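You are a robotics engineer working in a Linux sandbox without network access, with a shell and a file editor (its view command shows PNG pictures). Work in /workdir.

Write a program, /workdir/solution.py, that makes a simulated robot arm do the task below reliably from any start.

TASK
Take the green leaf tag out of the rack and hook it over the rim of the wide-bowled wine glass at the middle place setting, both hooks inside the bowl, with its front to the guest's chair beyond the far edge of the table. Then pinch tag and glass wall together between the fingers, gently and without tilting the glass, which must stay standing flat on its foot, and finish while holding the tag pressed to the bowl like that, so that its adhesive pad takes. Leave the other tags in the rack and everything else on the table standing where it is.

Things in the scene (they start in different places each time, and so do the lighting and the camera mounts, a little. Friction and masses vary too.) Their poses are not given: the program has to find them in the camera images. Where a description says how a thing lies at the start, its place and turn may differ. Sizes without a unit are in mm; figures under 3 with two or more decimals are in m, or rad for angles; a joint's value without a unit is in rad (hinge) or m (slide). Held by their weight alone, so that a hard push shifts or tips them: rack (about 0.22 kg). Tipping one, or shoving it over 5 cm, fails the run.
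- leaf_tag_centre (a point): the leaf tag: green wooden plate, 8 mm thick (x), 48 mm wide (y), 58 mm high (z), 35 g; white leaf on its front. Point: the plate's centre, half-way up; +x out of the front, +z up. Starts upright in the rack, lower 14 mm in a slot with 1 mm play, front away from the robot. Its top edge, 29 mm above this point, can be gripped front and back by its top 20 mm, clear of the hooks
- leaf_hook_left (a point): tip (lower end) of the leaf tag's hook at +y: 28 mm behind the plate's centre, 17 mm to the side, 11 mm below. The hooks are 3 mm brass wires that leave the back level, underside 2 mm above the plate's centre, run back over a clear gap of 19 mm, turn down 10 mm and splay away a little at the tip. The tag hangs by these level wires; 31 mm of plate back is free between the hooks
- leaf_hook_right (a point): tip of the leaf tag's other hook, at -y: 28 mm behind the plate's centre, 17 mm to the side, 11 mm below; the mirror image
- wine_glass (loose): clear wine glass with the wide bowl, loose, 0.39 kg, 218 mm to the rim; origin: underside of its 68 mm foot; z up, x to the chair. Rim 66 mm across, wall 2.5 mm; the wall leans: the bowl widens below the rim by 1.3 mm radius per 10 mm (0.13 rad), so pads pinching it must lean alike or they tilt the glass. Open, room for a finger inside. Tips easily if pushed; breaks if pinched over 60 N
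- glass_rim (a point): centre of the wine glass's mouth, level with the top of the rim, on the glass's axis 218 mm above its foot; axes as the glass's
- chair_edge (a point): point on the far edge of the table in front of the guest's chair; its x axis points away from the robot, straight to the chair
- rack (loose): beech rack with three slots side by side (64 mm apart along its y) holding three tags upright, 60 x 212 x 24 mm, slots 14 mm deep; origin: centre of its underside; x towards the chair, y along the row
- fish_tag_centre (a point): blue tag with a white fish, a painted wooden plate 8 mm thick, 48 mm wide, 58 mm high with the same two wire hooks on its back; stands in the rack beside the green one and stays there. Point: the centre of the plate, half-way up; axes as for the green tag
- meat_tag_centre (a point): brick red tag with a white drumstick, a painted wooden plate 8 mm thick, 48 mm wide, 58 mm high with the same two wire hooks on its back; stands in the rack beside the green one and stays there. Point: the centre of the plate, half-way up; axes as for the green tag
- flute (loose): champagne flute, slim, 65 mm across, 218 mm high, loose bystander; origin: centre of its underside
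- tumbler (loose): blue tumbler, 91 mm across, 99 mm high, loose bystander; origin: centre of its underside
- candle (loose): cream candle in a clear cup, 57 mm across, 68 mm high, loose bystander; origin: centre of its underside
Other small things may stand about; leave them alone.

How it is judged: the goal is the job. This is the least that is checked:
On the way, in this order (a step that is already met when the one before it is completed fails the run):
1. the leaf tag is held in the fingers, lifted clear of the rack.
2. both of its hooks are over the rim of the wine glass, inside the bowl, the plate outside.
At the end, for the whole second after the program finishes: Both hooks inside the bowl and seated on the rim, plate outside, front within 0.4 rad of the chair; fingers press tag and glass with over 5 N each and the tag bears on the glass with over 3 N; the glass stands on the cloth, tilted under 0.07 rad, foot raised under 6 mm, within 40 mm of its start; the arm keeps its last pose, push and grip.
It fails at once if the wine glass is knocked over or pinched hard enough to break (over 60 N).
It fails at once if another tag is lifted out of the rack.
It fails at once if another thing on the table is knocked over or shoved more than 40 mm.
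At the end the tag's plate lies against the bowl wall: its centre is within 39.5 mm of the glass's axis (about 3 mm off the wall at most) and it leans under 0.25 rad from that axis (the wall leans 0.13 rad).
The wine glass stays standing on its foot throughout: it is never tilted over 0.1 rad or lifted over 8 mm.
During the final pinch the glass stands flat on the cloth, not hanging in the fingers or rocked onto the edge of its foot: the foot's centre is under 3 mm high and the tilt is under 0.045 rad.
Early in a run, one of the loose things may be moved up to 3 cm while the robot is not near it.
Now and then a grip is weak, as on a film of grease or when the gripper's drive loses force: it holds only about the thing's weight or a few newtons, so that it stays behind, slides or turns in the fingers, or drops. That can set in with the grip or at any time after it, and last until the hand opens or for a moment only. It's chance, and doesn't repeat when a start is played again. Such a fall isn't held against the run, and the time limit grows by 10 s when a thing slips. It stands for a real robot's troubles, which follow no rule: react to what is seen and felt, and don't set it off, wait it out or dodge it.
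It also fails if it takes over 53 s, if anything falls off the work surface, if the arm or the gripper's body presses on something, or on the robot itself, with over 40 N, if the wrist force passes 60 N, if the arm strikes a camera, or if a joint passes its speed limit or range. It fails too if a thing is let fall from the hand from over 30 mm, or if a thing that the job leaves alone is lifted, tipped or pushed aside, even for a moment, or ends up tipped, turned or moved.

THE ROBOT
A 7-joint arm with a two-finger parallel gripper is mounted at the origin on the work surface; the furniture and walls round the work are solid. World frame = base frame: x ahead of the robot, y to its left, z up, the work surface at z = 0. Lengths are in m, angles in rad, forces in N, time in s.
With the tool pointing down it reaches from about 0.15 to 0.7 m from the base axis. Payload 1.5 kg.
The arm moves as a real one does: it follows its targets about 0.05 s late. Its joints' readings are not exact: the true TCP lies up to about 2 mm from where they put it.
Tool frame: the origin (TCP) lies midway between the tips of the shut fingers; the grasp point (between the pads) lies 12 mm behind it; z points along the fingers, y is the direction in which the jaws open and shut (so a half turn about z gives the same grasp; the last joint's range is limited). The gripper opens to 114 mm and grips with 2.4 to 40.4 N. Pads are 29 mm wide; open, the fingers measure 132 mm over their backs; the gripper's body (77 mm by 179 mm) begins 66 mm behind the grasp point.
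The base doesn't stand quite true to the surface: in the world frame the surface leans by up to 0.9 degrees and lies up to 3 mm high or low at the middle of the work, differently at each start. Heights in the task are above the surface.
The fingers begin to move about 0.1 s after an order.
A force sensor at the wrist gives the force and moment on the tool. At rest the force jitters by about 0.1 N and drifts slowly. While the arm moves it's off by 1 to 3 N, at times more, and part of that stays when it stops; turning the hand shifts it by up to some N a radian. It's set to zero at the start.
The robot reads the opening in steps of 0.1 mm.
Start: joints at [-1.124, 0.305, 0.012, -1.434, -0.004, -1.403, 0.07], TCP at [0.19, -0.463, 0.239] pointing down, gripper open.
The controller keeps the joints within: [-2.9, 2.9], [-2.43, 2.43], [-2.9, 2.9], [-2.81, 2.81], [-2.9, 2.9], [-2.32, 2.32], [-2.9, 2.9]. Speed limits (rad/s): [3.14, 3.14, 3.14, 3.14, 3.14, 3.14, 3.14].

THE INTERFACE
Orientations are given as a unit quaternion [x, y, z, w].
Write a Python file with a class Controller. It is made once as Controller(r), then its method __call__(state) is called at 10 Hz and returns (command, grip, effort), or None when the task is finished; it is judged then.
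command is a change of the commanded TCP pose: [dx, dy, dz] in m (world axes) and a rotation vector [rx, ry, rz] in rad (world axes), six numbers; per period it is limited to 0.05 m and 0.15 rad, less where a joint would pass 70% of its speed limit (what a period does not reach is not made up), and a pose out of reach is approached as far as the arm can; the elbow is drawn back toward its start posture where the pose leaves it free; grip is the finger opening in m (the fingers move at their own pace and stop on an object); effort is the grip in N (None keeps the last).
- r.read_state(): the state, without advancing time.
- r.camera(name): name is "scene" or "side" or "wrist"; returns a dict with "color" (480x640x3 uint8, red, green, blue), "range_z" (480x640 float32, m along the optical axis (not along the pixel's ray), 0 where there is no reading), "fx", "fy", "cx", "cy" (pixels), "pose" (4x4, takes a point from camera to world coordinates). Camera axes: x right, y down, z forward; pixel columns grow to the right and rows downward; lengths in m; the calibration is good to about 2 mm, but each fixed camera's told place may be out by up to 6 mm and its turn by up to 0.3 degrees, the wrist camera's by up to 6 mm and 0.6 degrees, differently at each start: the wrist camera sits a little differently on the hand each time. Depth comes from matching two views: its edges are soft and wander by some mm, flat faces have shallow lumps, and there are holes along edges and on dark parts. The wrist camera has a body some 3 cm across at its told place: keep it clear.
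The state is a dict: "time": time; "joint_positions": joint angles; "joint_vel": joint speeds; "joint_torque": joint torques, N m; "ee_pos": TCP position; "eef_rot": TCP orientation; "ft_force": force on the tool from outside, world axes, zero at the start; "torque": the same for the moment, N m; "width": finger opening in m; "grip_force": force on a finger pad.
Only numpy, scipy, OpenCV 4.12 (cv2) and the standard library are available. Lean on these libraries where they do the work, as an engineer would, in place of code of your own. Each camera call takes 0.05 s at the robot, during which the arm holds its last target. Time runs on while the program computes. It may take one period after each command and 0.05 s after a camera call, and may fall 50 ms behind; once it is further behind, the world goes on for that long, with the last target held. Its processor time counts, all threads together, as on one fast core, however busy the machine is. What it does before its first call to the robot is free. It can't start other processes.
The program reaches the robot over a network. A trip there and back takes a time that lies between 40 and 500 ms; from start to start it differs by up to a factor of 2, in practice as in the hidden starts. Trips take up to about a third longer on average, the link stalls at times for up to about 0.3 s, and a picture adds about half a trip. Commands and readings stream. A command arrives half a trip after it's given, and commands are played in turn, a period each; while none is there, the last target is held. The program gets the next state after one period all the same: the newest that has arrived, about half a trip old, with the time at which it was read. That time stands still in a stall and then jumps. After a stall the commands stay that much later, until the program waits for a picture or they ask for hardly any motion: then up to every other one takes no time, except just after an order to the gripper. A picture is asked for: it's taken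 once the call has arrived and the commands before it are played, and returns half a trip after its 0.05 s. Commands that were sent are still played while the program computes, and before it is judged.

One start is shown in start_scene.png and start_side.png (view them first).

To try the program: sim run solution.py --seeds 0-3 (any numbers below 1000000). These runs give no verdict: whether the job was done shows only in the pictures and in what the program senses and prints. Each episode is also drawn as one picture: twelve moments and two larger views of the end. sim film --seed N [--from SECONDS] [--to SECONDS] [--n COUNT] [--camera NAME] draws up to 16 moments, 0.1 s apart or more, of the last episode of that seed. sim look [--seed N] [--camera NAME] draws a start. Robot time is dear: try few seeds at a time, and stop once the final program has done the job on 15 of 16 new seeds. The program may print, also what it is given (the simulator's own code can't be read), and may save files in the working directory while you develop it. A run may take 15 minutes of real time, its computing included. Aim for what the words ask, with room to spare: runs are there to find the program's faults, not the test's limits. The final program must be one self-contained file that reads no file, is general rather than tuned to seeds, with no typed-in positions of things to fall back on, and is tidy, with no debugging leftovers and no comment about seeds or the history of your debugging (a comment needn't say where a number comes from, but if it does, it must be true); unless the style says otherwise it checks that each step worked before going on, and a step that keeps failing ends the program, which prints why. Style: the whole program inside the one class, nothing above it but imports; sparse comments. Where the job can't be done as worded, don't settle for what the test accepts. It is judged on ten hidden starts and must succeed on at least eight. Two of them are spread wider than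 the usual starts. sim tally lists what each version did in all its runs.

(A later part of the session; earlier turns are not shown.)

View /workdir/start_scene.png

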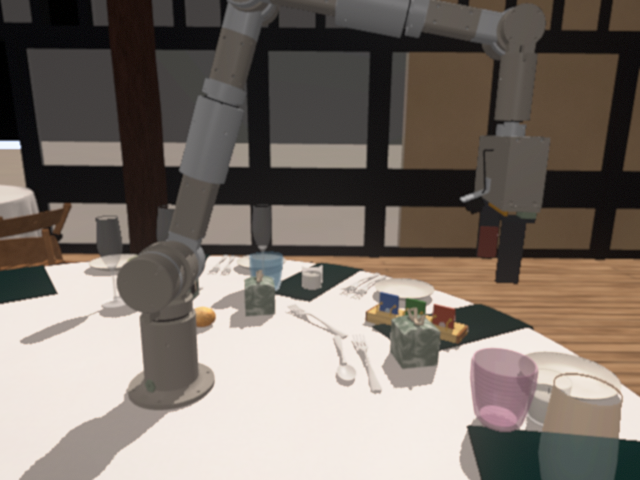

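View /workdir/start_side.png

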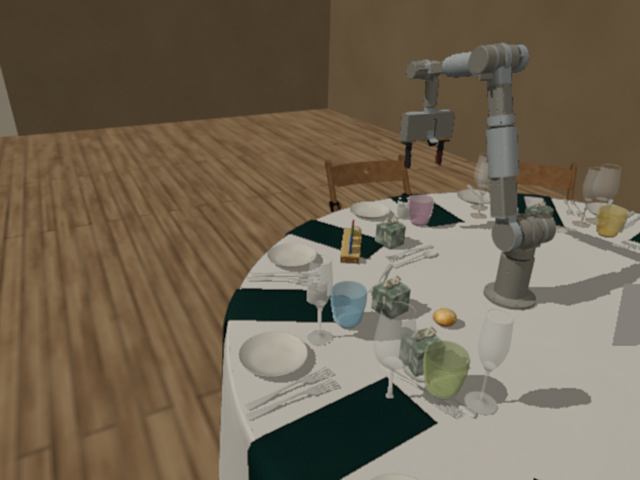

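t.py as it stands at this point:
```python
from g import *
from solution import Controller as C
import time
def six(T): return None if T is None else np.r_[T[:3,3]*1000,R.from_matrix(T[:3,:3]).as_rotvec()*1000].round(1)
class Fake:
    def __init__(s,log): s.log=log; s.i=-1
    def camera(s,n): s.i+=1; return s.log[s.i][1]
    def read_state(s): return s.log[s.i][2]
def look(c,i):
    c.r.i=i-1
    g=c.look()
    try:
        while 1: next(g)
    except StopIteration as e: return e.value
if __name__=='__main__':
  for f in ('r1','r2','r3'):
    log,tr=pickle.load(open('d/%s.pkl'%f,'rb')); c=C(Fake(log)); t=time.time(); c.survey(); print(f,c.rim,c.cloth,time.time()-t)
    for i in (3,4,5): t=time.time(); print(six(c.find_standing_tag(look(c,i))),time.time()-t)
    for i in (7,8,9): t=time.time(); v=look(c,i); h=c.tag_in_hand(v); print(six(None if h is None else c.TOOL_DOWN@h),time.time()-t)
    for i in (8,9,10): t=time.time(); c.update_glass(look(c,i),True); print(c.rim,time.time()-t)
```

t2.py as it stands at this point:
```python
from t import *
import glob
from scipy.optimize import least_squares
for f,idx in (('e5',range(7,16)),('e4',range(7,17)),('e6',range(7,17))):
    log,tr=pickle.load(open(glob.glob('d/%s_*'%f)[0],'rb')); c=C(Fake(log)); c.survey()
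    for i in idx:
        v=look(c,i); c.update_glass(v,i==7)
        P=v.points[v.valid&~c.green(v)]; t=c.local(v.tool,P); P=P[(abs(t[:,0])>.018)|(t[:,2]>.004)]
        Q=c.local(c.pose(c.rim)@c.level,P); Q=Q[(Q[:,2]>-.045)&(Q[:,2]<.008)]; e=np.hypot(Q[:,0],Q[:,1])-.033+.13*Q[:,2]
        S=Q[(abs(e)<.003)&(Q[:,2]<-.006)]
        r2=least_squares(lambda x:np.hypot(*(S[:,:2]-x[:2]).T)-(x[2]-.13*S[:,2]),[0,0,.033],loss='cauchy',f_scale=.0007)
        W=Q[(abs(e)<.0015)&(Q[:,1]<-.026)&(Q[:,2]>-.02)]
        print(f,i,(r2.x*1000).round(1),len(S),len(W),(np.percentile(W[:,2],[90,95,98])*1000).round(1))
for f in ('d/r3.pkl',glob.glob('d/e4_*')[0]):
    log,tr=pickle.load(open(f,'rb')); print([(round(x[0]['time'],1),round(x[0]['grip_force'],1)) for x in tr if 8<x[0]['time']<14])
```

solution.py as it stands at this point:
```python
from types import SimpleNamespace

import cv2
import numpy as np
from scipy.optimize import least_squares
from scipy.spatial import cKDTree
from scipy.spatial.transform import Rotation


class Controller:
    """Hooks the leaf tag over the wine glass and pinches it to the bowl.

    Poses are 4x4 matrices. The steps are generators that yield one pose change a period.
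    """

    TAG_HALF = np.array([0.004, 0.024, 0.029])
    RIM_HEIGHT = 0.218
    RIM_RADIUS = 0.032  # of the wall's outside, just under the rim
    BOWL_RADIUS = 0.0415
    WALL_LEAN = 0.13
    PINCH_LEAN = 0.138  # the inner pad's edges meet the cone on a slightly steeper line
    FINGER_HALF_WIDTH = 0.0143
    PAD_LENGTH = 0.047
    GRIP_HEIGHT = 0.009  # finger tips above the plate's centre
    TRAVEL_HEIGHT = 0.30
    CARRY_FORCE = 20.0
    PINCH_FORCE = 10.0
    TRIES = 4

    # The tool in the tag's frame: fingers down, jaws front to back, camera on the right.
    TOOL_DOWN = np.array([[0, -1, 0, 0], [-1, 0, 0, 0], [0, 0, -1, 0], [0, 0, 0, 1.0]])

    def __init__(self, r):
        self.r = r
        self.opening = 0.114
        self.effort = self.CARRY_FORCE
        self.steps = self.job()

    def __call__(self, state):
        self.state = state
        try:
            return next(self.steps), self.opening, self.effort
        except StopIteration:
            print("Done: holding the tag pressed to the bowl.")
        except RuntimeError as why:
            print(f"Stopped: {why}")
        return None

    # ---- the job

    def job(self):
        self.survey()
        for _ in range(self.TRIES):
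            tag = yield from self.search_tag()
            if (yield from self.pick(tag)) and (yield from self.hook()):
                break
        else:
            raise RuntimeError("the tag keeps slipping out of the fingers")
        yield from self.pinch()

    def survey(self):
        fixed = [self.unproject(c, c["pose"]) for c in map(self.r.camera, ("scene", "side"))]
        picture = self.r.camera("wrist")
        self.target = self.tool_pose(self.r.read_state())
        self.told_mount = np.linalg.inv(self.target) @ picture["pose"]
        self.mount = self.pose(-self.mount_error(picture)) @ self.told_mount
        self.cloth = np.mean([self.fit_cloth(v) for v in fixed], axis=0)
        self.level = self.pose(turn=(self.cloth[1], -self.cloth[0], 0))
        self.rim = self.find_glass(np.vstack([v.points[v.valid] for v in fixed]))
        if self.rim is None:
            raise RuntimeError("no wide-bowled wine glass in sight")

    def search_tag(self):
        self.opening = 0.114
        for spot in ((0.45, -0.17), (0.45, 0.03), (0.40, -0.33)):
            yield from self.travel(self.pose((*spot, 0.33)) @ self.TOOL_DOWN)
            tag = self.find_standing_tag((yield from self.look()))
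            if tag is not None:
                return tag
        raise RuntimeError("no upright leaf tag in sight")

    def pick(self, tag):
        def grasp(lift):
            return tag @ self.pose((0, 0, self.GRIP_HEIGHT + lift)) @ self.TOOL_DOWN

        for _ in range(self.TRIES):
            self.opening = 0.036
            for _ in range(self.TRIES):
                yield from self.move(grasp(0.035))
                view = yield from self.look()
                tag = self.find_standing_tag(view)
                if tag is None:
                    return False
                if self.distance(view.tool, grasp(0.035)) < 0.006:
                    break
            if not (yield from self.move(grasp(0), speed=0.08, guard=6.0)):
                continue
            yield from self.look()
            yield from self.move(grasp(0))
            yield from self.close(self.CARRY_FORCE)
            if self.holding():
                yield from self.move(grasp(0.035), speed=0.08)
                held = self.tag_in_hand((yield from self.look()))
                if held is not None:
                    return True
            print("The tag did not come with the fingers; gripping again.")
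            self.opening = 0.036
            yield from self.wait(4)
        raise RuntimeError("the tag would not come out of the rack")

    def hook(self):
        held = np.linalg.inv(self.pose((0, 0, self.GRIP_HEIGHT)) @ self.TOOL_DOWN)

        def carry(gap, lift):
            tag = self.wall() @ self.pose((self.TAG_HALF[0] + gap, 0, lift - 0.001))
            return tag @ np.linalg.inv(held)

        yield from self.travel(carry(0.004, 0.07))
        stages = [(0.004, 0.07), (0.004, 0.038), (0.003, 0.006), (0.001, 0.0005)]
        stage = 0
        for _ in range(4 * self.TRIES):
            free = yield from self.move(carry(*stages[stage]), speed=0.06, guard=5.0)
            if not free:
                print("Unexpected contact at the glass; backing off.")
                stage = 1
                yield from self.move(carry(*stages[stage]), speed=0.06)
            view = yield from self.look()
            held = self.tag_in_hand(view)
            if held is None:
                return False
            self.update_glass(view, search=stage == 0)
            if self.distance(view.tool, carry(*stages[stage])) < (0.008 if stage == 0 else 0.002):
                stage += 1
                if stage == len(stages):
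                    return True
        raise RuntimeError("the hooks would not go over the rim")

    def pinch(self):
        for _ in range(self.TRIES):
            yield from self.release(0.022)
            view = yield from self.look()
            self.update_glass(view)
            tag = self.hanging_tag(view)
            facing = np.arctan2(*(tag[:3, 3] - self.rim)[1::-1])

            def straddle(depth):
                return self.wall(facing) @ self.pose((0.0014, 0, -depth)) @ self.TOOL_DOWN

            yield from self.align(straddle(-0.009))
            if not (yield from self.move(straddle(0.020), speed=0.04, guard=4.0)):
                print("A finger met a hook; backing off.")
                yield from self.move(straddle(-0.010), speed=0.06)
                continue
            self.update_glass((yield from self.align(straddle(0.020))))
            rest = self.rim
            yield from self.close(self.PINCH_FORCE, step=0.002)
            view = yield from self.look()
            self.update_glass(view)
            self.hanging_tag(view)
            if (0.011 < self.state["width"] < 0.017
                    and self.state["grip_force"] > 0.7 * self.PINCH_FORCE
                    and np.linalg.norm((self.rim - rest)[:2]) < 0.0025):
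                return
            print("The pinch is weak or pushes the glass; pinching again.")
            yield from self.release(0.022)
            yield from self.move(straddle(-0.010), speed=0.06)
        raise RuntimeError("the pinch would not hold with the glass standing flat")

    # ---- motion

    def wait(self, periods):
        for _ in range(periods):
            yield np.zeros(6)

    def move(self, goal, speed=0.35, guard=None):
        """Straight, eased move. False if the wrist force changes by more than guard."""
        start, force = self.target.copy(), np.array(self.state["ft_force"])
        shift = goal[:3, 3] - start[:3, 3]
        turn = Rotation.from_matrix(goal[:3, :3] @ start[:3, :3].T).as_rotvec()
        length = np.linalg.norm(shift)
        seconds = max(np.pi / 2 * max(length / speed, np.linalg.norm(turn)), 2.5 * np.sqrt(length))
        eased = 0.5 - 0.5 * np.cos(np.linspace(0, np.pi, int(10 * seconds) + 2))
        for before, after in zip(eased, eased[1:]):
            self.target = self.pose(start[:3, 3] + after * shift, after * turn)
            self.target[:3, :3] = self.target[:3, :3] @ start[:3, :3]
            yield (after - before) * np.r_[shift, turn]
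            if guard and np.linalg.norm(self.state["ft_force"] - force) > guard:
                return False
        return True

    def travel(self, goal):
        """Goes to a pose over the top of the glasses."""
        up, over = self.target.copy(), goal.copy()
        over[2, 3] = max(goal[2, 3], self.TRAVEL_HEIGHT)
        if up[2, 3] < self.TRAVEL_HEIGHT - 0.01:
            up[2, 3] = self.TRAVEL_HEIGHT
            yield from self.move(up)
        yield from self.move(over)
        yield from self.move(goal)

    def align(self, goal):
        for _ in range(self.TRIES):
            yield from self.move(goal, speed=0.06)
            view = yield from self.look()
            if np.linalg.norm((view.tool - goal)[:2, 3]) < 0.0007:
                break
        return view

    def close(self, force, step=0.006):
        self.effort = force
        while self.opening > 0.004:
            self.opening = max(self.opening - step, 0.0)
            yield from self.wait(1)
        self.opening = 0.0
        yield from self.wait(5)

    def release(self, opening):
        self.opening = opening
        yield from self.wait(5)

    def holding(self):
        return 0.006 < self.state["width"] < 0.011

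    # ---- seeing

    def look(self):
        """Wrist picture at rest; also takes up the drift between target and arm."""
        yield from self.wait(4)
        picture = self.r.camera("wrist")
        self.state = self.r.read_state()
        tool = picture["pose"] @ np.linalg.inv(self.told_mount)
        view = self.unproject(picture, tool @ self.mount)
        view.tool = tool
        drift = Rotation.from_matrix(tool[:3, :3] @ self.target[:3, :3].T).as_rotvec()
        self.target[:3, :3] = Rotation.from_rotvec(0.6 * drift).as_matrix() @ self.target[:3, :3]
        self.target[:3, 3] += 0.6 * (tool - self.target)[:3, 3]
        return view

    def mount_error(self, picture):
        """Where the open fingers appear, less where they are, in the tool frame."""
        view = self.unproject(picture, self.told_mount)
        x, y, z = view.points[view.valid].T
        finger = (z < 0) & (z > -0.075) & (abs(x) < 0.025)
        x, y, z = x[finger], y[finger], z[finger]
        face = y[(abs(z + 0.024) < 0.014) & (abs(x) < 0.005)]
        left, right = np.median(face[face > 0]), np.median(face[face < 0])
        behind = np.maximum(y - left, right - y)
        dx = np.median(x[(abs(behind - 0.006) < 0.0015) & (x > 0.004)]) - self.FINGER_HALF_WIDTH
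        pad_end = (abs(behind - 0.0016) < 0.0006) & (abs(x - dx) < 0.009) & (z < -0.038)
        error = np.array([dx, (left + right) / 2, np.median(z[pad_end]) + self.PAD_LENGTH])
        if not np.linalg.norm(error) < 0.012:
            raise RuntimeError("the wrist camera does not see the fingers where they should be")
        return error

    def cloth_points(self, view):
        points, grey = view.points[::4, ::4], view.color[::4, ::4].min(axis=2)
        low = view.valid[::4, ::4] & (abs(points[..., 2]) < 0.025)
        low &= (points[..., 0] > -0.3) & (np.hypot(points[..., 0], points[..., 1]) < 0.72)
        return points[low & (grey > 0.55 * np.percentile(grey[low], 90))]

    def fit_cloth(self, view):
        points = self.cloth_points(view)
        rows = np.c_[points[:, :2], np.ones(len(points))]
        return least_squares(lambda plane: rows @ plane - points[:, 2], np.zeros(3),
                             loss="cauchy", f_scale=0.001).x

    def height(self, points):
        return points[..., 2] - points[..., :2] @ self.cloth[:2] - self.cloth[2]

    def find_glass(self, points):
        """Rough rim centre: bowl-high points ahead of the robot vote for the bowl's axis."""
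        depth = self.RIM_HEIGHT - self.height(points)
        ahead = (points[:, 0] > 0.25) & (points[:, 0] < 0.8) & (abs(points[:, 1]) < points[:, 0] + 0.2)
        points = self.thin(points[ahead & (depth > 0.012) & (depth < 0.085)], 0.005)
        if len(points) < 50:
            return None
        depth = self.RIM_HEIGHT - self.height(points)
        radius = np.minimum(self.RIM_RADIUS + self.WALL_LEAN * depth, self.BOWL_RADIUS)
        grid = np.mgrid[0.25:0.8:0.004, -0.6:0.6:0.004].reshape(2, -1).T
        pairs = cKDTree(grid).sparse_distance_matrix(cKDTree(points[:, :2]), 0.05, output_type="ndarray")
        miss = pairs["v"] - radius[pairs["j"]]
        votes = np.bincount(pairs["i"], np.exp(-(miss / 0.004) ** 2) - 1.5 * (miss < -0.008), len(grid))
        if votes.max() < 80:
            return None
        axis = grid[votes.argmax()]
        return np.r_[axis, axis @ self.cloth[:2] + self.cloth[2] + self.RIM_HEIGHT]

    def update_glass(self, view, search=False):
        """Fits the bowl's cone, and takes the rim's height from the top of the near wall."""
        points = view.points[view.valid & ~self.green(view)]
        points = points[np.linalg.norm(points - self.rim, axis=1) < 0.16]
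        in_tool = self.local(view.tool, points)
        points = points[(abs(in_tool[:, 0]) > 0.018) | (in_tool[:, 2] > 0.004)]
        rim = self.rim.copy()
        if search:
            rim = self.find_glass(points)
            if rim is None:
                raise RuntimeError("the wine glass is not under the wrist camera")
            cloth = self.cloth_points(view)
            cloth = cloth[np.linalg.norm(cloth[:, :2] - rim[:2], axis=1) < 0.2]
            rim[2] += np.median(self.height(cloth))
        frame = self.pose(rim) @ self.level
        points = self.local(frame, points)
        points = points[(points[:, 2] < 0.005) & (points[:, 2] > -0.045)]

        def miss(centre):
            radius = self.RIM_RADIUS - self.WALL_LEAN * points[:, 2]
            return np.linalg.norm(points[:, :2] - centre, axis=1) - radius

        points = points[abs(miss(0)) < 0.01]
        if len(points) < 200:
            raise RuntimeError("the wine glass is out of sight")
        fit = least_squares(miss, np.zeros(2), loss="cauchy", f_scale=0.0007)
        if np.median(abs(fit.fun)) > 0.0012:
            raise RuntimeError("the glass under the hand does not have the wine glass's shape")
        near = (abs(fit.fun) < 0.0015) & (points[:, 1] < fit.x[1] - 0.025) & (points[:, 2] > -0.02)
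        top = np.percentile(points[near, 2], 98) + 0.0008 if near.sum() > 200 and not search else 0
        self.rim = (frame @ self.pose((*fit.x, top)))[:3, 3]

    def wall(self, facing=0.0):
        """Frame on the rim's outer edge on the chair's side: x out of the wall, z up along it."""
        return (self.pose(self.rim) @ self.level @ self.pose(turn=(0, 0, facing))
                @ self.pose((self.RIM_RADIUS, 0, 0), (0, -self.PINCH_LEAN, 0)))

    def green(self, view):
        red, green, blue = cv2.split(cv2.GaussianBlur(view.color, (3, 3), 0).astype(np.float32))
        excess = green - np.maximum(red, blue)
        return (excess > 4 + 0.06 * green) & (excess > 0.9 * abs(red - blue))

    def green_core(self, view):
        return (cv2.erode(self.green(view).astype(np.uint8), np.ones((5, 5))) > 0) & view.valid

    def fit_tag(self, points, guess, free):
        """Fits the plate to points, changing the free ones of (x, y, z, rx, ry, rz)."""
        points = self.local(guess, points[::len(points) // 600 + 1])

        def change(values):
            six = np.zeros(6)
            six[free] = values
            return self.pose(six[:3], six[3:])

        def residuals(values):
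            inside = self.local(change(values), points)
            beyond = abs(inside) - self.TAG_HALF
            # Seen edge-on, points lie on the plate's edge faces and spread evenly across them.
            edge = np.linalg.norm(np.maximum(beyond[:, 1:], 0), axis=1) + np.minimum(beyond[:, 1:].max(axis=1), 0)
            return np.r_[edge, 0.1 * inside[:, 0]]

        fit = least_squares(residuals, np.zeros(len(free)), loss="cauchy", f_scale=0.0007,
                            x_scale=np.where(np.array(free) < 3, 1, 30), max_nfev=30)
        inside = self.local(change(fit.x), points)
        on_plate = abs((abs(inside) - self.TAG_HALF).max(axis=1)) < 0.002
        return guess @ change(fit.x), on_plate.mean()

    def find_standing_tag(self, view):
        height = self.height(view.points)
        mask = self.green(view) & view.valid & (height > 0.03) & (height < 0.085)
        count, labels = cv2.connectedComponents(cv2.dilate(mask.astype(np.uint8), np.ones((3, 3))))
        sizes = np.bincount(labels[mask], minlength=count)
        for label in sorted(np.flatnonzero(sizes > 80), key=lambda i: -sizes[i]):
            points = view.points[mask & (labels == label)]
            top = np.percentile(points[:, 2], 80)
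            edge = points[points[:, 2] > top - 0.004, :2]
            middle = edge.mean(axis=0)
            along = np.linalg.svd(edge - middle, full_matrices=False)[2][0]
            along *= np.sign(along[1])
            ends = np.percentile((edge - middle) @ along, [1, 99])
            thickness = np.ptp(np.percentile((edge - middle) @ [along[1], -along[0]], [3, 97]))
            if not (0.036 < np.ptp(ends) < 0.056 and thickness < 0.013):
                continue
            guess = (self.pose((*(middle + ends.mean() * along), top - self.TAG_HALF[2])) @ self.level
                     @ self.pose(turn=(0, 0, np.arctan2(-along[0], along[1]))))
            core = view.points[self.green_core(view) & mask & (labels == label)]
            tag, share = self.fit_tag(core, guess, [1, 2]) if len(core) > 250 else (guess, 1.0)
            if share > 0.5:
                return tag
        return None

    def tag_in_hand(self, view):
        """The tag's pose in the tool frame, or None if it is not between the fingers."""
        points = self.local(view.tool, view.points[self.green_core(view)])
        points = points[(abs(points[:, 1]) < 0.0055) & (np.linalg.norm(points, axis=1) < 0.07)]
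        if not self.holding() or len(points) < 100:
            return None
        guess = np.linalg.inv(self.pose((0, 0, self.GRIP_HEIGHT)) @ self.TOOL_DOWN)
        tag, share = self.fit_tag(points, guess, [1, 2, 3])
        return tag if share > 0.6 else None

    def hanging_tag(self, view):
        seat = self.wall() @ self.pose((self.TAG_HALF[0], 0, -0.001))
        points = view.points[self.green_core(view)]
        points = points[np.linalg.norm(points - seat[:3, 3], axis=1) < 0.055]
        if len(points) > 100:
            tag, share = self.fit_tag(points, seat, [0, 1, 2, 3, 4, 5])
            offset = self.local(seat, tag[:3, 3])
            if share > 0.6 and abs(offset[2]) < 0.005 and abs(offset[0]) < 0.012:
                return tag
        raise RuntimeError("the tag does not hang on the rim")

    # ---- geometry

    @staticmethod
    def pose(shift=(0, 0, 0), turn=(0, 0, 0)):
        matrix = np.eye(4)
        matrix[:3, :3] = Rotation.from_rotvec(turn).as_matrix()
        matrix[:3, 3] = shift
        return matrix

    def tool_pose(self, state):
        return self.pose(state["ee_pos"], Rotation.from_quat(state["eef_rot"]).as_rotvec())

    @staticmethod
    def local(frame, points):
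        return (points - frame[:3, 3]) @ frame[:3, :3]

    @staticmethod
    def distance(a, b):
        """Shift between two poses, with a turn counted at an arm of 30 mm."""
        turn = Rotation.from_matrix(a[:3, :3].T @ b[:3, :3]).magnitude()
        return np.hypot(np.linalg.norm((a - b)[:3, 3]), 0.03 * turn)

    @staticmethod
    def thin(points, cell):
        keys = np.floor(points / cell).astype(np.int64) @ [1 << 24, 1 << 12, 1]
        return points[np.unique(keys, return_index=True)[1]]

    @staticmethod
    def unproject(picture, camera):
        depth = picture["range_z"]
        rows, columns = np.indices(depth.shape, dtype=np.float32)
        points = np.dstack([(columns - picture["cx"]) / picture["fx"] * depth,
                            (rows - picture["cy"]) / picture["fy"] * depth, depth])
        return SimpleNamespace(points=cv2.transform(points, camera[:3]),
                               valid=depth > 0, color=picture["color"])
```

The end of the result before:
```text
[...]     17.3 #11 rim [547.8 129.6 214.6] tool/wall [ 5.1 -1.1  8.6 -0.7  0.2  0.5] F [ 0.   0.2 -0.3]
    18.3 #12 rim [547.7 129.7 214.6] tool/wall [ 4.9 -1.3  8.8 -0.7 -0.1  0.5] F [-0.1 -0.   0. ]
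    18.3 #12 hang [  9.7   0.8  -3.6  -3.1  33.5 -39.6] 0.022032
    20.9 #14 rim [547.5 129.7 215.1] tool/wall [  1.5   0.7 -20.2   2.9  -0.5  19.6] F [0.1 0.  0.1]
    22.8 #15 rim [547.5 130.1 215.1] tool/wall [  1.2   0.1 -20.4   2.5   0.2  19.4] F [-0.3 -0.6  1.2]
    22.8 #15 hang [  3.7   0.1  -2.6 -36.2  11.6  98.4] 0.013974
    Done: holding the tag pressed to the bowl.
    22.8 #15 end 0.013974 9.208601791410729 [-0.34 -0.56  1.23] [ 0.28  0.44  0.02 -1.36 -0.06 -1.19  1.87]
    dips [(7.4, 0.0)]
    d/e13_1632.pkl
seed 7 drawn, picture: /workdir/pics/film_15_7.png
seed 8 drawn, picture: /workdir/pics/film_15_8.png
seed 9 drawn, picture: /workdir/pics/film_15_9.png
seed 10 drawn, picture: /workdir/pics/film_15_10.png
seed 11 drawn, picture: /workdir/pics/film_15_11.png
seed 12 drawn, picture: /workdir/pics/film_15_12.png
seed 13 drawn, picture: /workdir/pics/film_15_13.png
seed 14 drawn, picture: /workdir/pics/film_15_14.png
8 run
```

```bash
cd /workdir; cat > t2.py <<'E'
from t import *
import glob
rows=[]
for f,idx in (('e10',(4,7,11,14,16)),('e13',(4,6,7,12,15)),('e11',(4,6,7,11,14))):
    log,tr=pickle.load(open(glob.glob('d/%s_*'%f)[0],'rb')); c=C(Fake(log)); c.survey(); ims=[];b=[]
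    for i in idx:
        v=look(c,i); m=c.green(v); im=np.clip(v.color[...,::-1]*1.3,0,255).astype(np.uint8); k=im.copy(); k[m]=(255,0,255); k[~v.valid]=(0,255,255)
        sl=np.s_[205:385,320:410]
        ims+= [cv2.resize(x[sl],None,fx=2,fy=2,interpolation=cv2.INTER_NEAREST) for x in (im,k)]
        P=c.local(v.tool,v.points[c.green_core(v)]); b.append(scat(P*[1,1,-1]+[0,0,.045*(i==4)],np.zeros((len(P),3),np.uint8),(0,2),((-.045,.046),(-.045,.03)),4000))
        if f=='e10': print(v.color[240:300:8,350:362:3].reshape(8,-1))
    rows+=[hs(ims),hs(b)]
cv2.imwrite('a.png',vs(rows))
E
python3 t2.py
```

View /workdir/a.png

```text
[[ 61  64  45  59  64  44  60  64  40  60  65  49]
 [ 67  87  54  64  88  54  74  99  64  71  93  56]
 [ 65  84  48  67  89  53  77 103  64  64  86  52]
 [ 67  83  53  68  89  53  70  87  58  62  82  50]
 [ 67  83  56  67  85  56  66  86  51  68  86  55]
 [ 59  76  48  65  85  47  72  93  61  60  76  45]
 [ 66  82  54  65  82  49  64  82  48  58  78  43]
 [ 69  82  54  72  88  56  66  85  51  64  79  49]]
[[ 85  92  81  86  89  81  74  79  74 132 134 125]
 [ 83  87  80  84  90  84  83  89  81  79  82  77]
 [ 80  86  76  80  87  76  83  88  79  83  85  77]
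 [ 78  84  77  78  85  75  80  87  79  79  84  74]
 [ 77  81  73  81  95  81  78  95  74  83 106  82]
 [ 80  75  72  76  85  74  76  97  75  78 100  75]
 [ 77  72  67  76  72  69  79  94  75  73  90  70]
 [ 77  70  67  78  70  67  71  89  72  74  91  70]]
[[ 84  90  85  85  91  85  82  87  83 126 127 119]
 [ 84  91  83  84  90  83  81  87  80  77  86  76]
 [ 81  86  78  76  83  72  81  88  80  78  88  77]
 [ 74  82  71  83  86  80  77  83  74  78  85  75]
 [ 78  82  78  73  88  72  86 105  81  80 104  78]
 [ 79  73  71  80  92  76  81  98  76  79 102  75]
 [ 80  72  68  72  70  65  70  89  69  75  96  73]
 [ 78  72  68  76  70  68  67  87  67  72  93  68]]
[[ 86  94  83  84  92  84  83  89  81 133 138 128]
 [ 79  86  77  83  91  83  82  90  80 159 160 154]
 [ 84  89  82  82  91  83  91  92  80 142 132 115]
 [ 82  97  82  83  90  83 100  97  80 162 159 148]
 [ 84 104  82  79  91  79  75  87  73 170 170 170]
 [ 82  97  76  77  87  74  94 100  91 211 213 212]
 [ 80  99  80  75  85  72  85  91  83 227 227 224]
 [ 78  94  76  69  77  65  64  71  62 229 231 230]]
[[ 85  92  85  82  90  79 182 179 175 190 188 183]
 [ 82  89  77  80  89  79 184 181 178 195 190 184]
 [ 85  93  82  80  91  79 112 106  92 197 193 187]
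 [ 79  90  82  79  86  78 130 113  86 152 145 125]
 [ 78  90  76  75  86  76 148 149 146 215 217 215]
 [ 81 102  82  77  94  76 176 174 173 230 230 228]
 [ 79  97  77  70  86  70 215 213 210 229 229 227]
 [ 71  93  72 110 116 106 221 221 221 214 214 211]]
```

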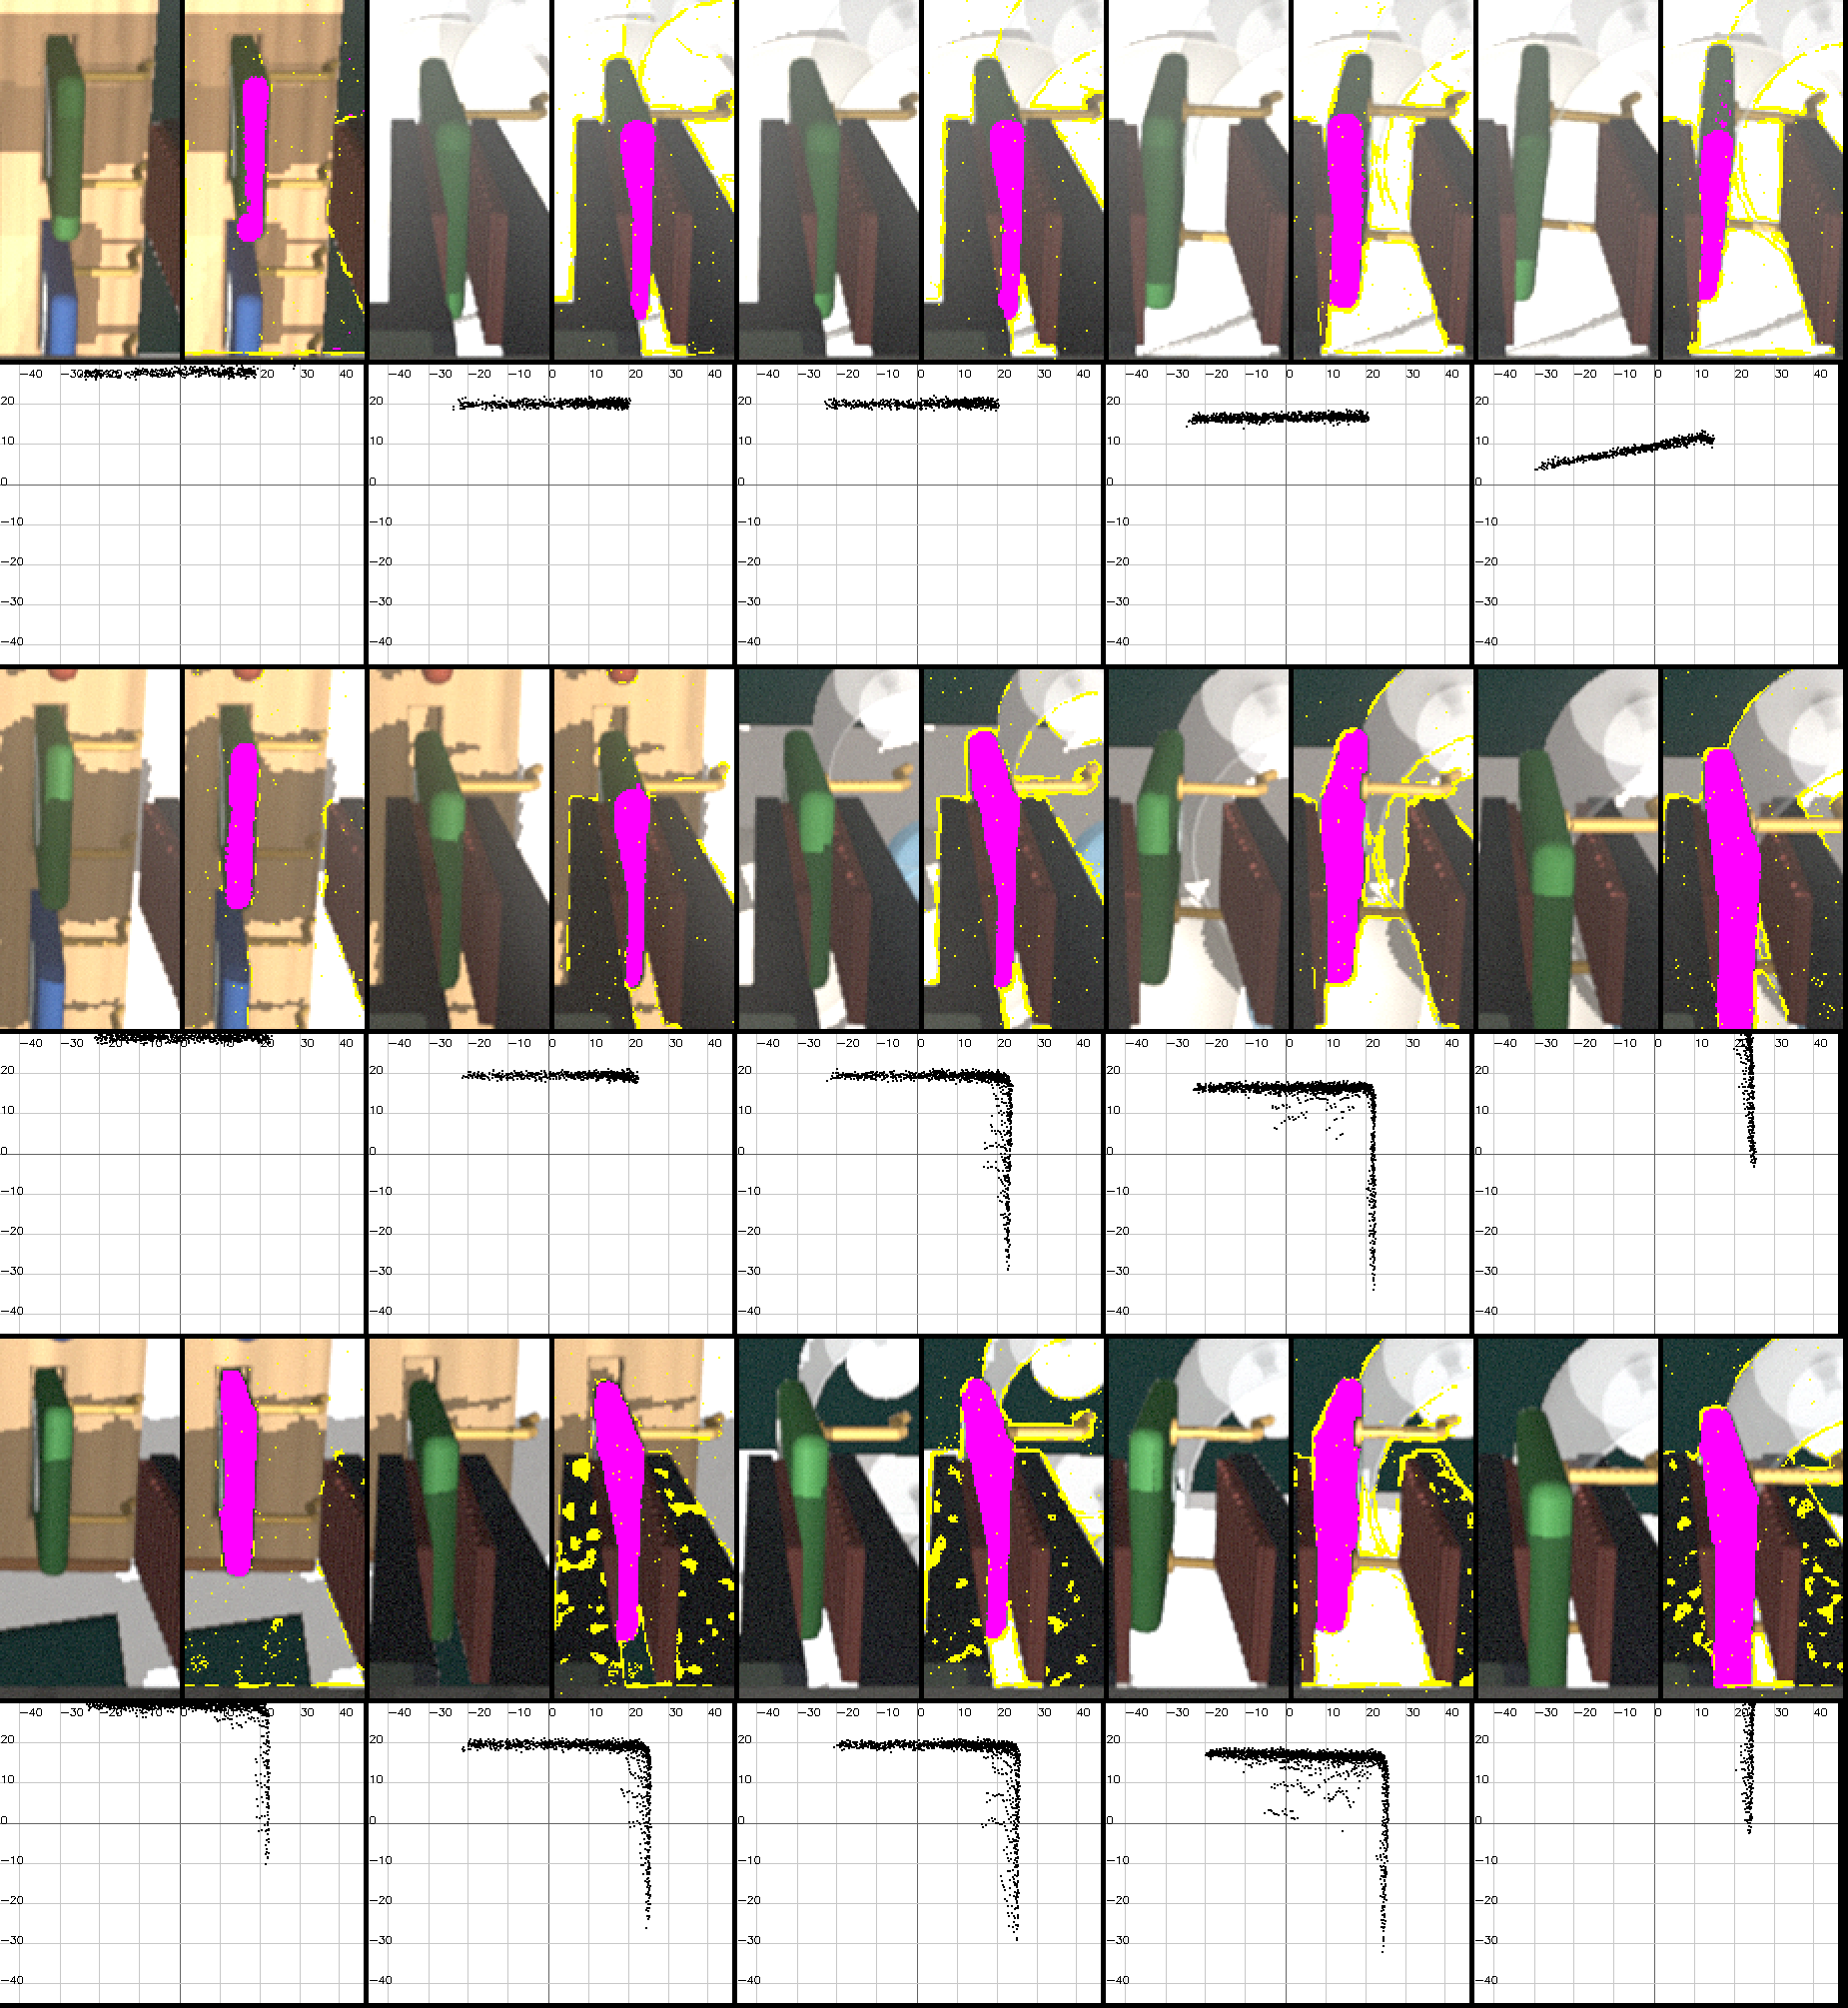

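```bash
cd /workdir; python3 - <<'E'
s=open('solution.py').read()
a=s.index("    def green(self, view):"); b=s.index("    # ---- geometry")
s=s[:a]+'''    @staticmethod
    def green(view, faint=False):
        """Leaf-green pixels; faint also admits those washed out by glare."""
        red, green, blue = cv2.split(cv2.blur(view.color, (3, 3)).astype(np.float32))
        excess = green - np.maximum(red, blue)
        if faint:
            return view.valid & (excess > 1)
        return view.valid & (excess > 4 + 0.06 * green) & (excess > 0.9 * abs(red - blue))

    def fit_tag(self, view, tag):
        """Slides and turns the plate in its own plane to meet its top and near edge faces."""
        points = view.points[self.green(view, faint=True)]
        for slack in (0.02, 0.004):
            inside = self.local(tag, points)
            slab = self.TAG_HALF + (-0.0015, slack, slack)
            inside = inside[(abs(inside) < slab).all(axis=1)]
            if len(inside) < 100:
                return None

            def change(values):
                return self.pose((0, values[0], values[1]), (values[2] / 0.03, 0, 0))

            def miss(values):
                beyond = (abs(self.local(change(values), inside)) - self.TAG_HALF)[:, 1:]
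                return np.linalg.norm(np.maximum(beyond, 0), axis=1) + np.minimum(beyond.max(axis=1), 0)

            coarse = least_squares(miss, np.zeros(3), loss="soft_l1", f_scale=0.001, x_scale=0.01)
            fit = least_squares(miss, coarse.x, loss="cauchy", f_scale=0.0005, x_scale=0.01)
            side = self.local(change(fit.x), inside)
            tag = tag @ change(fit.x)
        on_side = (abs(abs(side[:, 1]) - self.TAG_HALF[1]) < 0.002) & (abs(side[:, 2]) < 0.025)
        return tag if np.mean(abs(fit.fun) < 0.002) > 0.6 and on_side.sum() > 15 else None

    def top_edge(self, points, frame):
        """Pose of an upright plate from points on it, or None if they have another shape."""
        points = self.local(frame, points)
        top = np.percentile(points[:, 2], 80)
        edge = points[points[:, 2] > top - 0.006, :2]
        middle = edge.mean(axis=0)
        along = np.linalg.svd(edge - middle, full_matrices=False)[2][0]
        along *= np.sign(along[1])
        ends = np.percentile((edge - middle) @ along, [1, 99])
        thickness = np.ptp(np.percentile((edge - middle) @ [along[1], -along[0]], [3, 97]))
        if not (0.03 < np.ptp(ends) < 0.058 and thickness < 0.014):
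            return None
        return frame @ self.pose((*(middle + ends.mean() * along), top - self.TAG_HALF[2]),
                                 (0, 0, np.arctan2(-along[0], along[1])))

    def find_standing_tag(self, view):
        height = self.height(view.points)
        mask = self.green(view) & (height > 0.035) & (height < 0.085)
        count, labels = cv2.connectedComponents(cv2.dilate(mask.astype(np.uint8), np.ones((5, 5))))
        sizes = np.bincount(labels[mask], minlength=count)
        for label in sorted(np.flatnonzero(sizes > 60), key=lambda i: -sizes[i]):
            tag = self.top_edge(view.points[mask & (labels == label)], self.level)
            if tag is not None:
                return tag
        return None

    def tag_in_hand(self, view, expected):
        """The tag's pose in the tool frame, or None if it is not between the fingers."""
        tag = self.fit_tag(view, view.tool @ expected) if self.holding() else None
        return None if tag is None else np.linalg.inv(view.tool) @ tag

    def hanging_tag(self, view):
        wall = self.wall(self.facing)
        points = view.points[self.green(view)]
        points = points[(abs(self.local(wall, points) - (0.008, 0, 0.02)) < (0.025, 0.04, 0.02)).all(axis=1)]
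        tag = self.top_edge(points, wall) if len(points) > 100 else None
        return None if tag is None else self.fit_tag(view, tag)

'''+s[b:]
s=s.replace("        self.opening = 0.114\n        self.effort","        self.facing = 0.0\n        self.opening = 0.114\n        self.effort")
open('solution.py','w').write(s)
E
cat > t2.py <<'E'
from t import *
import glob
from scipy.optimize import least_squares
Q=[];X=[]
for f in sorted(glob.glob('d/e*'),key=lambda f:int(f[3:].split('_')[0])):
    log,tr=pickle.load(open(f,'rb')); c=C(Fake(log)); c.survey(); print(f)
    Q+=[x[0]['joint_positions'] for x in tr[::10]]; X+=[x[0]['ee_pos'] for x in tr[::10]]
    v=look(c,3); print(' far',six(c.find_standing_tag(v))); v=look(c,4); t=c.find_standing_tag(v); print(' near',six(t),six(c.fit_tag(v,t)))
    h0=np.linalg.inv(c.pose((0,0,.009))@c.TOOL_DOWN)
    for i in range(6,len(log)-1):
        v=look(c,i); w=log[i][2]['width']
        if i>6: c.update_glass(v,i==7)
        if w<.01:
            h=c.tag_in_hand(v,h0); print('  held',None if h is None else six(c.TOOL_DOWN@h)[1:4],end='')
        else:
            h=c.hanging_tag(v); print('\n  hang',w,None if h is None else six(np.linalg.inv(c.wall())@h),end='')
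    print()
pickle.dump((Q,X),open('kin.pkl','wb'))
E
python3 t2.py
```

```text
d/e4_1451.pkl
 far [ 442.3 -307.2   32.2   12.5    1.2 -210.1]
 near [ 444.2 -308.2   31.9   12.6    1.1 -203.4] [ 444.4 -307.3   31.6    6.9    1.7 -203.4]
  held [  0.1 -10.7  -1.6]  held [ -0.9 -14.4 -23.4]  held [ -0.8 -14.4 -28.5]  held [ -1.  -14.4 -31.6]  held [ -1.1 -14.5 -28. ]  held [ -1.  -14.5 -26.8]
  hang 0.023969999999999998 [13.1  1.9 -4.6  4.2  0.  17.1]
  hang 0.023969999999999998 [ 9.3  2.9 -2.8  7.4  0.1 24.9]
  hang 0.023969999999999998 [ 9.4  2.9 -3.4  9.6  0.1 14.9]
  hang 0.023969999999999998 [ 9.2  2.7 -3.4 11.9  0.1 19. ]
  hang 0.013056 [ 4.4  1.  -2.1 22.9  0.4 37.5]
d/e5_1449.pkl
 far [ 465.6 -153.6   40.7   -1.5   10.5   33.8]
 near [ 466.1 -154.2   41.    -1.4   10.5   49.7] [ 466.  -153.2   40.6   -6.1   10.4   49.8]
  held [ -1.6 -11.1   2.6]  held [ -1.6 -11.1   2.7]  held [ -1.6 -11.1   3.1]  held [ -1.6 -11.    3.5]  held [ -1.7 -11.2   2.8]
  hang 0.023969999999999998 [12.8  1.3 -3.8 -2.1 -0.   1.5]
  hang 0.023969999999999998 [ 9.9  1.6 -2.7  5.3  0.1 19.2]
  hang 0.023969999999999998 [ 9.4  1.7 -3.2 11.8  0.2 27.9]
  hang 0.023969999999999998 [ 9.3  1.4 -3.1  6.6  0.1 27.2]
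  hang 0.01275 [ 4.5  0.1 -1.7 10.1  0.2 30.6]
d/e6_1450.pkl
 far [ 438.6 -353.9   38.6    1.2    7.8 -223.2]
 near [ 438.5 -356.5   39.4    1.2    7.8 -219.1] [ 438.7 -355.5   39.2    4.9    7.4 -219.1]
  held [ -0.  -10.9   6.8]  held [ -0.  -10.8   2.8]  held [ -0.2 -10.8   0.7]  held [ -0.3 -10.8  -3.2]  held [ -0.1 -10.8   5.1]
  hang 0.023969999999999998 [13.1  1.4 -4.2  3.6  0.  12.4]
  hang 0.023969999999999998 [ 9.4  1.5 -2.9  6.   0.1 25.8]
  hang 0.023969999999999998 [ 9.3  1.3 -3.3 10.8  0.1 11.8]
  hang 0.023969999999999998 [ 9.1  1.  -3.2  5.6  0.   5.6]
  hang 0.023969999999999998 [10.2  1.1 -3.5  5.3  0.   9.8]
  hang 0.01377 [ 4.5 -1.1 -2.  -1.3 -0.  36.3]
d/e7_1583.pkl
 far [ 443.9 -145.1   38.3    7.3   10.  -202.8]
 near [ 442.8 -144.9   38.4    7.3   10.  -201. ] [ 443.1 -143.6   38.2    5.    10.2 -201. ]
  held [-0.3 -8.9  0.9]  held [-0.3 -9.  -5.1]  held [-0.4 -8.9 -1.3]  held [-0.3 -8.9 -0. ]  held [-0.3 -8.9 -4.6]
  hang 0.022032 [11.3 -0.2 -3.5 -0.4  0.  -8.4]
  hang 0.022032 [ 8.7 -0.2 -2.2 -1.7  0.  -3.9]
  hang 0.022032 [ 8.3 -0.1 -2.9  0.6 -0.  -1.5]
  hang 0.013566 [  4.3  -0.7  -1.9 -13.9  -0.1  11.4]
d/e8_1578.pkl
 far [ 477.3  -71.6   36.7   13.3   -6.  -117.2]
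 near [ 478.6  -74.4   36.3   13.3   -5.9 -128.1] [ 478.8  -72.6   36.    22.6   -6.5 -128.1]
  held [-0.1 -9.3  4.6]  held [-0.1 -9.3  7.2]  held [-0.2 -9.3  4.5]  held [-0.2 -9.3  6. ]  held [ 0.  -9.3  7.6]
  hang 0.022032 [11.3  0.1 -3.3 15.4 -0.  -1.8]
  hang 0.022032 [ 8.8  0.4 -2.5 11.9  0.   1. ]
  hang 0.022032 [ 8.3  0.3 -2.9  8.   0.1 14.8]
  hang 0.01326 [ 4.7 -0.2 -2.   2.4  0.  16.9]
d/e9_1579.pkl
 far [475.9 -75.2  35.8  -4.    3.2  34.7]
 near [477.8 -76.   36.5  -4.    3.2  34.2] [477.8 -74.6  36.2  -0.2   3.2  34.2]
  held [-0.4 -9.2  5.6]  held [-0.2 -9.2  6.6]  held [-0.5 -9.3  5.3]  held [-0.5 -9.2  4.9]  held [-0.5 -9.3  3.3]
  hang 0.022032 [11.   0.1 -3.5  3.9 -0.  -7.9]
  hang 0.022032 [ 8.4  0.2 -2.5  6.7 -0.  -0.7]
  hang 0.022032 [ 8.3  0.1 -2.9  9.5 -0.  -0.8]
  hang 0.013158 [ 5.  -0.4 -2.1  7.9  0.   8.4]
d/e10_1582.pkl
 far [ 439.7 -318.8   39.4   -1.4    9.6   -0.2]
 near [ 440.6 -317.4   38.9   -1.4    9.6    4.6] [ 440.6 -317.3   38.3  -14.7    9.6    4.7]
  held [ 2.6 -8.5 -9.7]  held [  2.5  -8.7 -17.2]  held [ 2.5 -8.7 -9.3]  held [  2.6  -8.7 -13.4]  held [  2.3  -8.7 -17.1]  held [  2.4  -8.7 -13.6]  held [  2.4  -8.7 -15. ]  held [  2.5  -8.6 -10. ]
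  hang 0.022032 [10.9  3.7 -3.9 -8.6 -0.1 18.4]
  hang 0.022032 [ 7.9  4.  -2.9  0.1  0.  29.8]
  hang 0.022032 [   7.2    6.4  -10.1 -169.     0.4   -4.8]
d/e11_1621.pkl
 far [ 463.   -70.5   37.3   -8.8  -11.8 -140.9]
 near [ 461.8  -70.4   37.7   -8.7  -11.9 -157.6] [ 462.   -69.1   37.4   -4.8  -12.2 -157.6]
  held [-0.9 -9.2  7.7]  held [-0.9 -9.3  5.4]  held [-1.  -9.3  3.7]  held [-0.8 -9.3 -2.5]  held [-1.  -9.3  7.1]
  hang 0.022032 [11.1 -0.3 -3.7 18.   0.   3.9]
  hang 0.022032 [ 8.6 -0.7 -2.3 17.5  0.   3. ]
  hang 0.022032 [ 8.5 -0.5 -2.7 23.7 -0.1 -8.7]
  hang 0.012036 [ 4.3 -1.1 -2.  22.1  0.1  8.2]
d/e12_1613.pkl
 far [ 434.3 -270.5   34.7   -3.7   -6.4 -354.7]
 near [ 436.9 -271.9   34.5   -3.8   -6.4 -347.5] [ 437.1 -271.2   34.2   -7.    -5.9 -347.5]
  held [-0.1 -8.6  3. ]  held [-0.2 -8.7 -0.5]  held [-0.1 -8.6  4.7]  held [-0.2 -8.7  3.7]  held [-0.1 -8.6 -0.6]  held [-0.2 -8.7  4.7]  held [-0.1 -8.7  2.1]
  hang 0.022032 [11.   0.3 -3.7 -5.  -0.   4.6]
  hang 0.022032 [  8.4   0.6  -2.8 -13.3  -0.1  18.5]
  hang 0.022032 [  7.8   0.2  -2.7 -19.9  -0.2  18.7]
  hang 0.022032 [  8.5   0.1  -3.5 -20.1  -0.1   5.6]
  hang 0.013974 [  5.1  -0.5  -2.9 -28.4  -0.3  23.9]
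d/e13_1632.pkl
 far [ 480.6 -174.5   36.9   -5.5   -8.2  184.9]
 near [ 481.1 -173.9   37.2   -5.4   -8.2  170.9] [ 481.  -173.1   36.7  -12.9   -8.9  170.9]
  held [ 1.2 -9.3  0.9]  held [ 1.2 -9.3  8.8]  held [ 1.  -9.3  1.9]  held [ 1.1 -9.3  5.4]  held [ 1.1 -9.4  3.1]  held [ 1.1 -9.3  9.3]
  hang 0.022032 [11.   0.9 -3.6 -7.5 -0.  12.2]
  hang 0.022032 [ 8.2  1.9 -2.6 -7.1 -0.1 33. ]
  hang 0.022032 [ 8.6  1.8 -3.1 -6.3 -0.1 16.6]
  hang 0.013974 [  4.5   0.1  -2.5 -37.1  -0.6  33.2]
d/e14_1629.pkl
 far [ 488.1  -78.5   33.8    3.3    9.1 -119. ]
 near [ 490.1  -77.3   35.5    3.4    9.1 -117.9] [ 490.2  -76.2   35.2   -3.8    9.6 -117.8]
  held [-0.3 -8.9 -1.7]  held [-0.3 -8.9 -6.2]  held [-0.2 -8.9  0.4]  held [-0.2 -8.9 -3.4]  held [-0.1 -8.8 -1.7]
  hang 0.022032 [11.   0.2 -3.6 -1.8 -0.   8.2]
  hang 0.022032 [ 8.5  0.9 -2.8  2.6  0.  17.8]
  hang 0.022032 [ 7.9  0.5 -2.5  0.1  0.  17.3]
  hang 0.022032 [ 8.3  0.8 -3.1  2.4  0.   7.6]
  hang 0.013158 [ 4.9  0.8 -2.4  4.   0.1 27.7]
```

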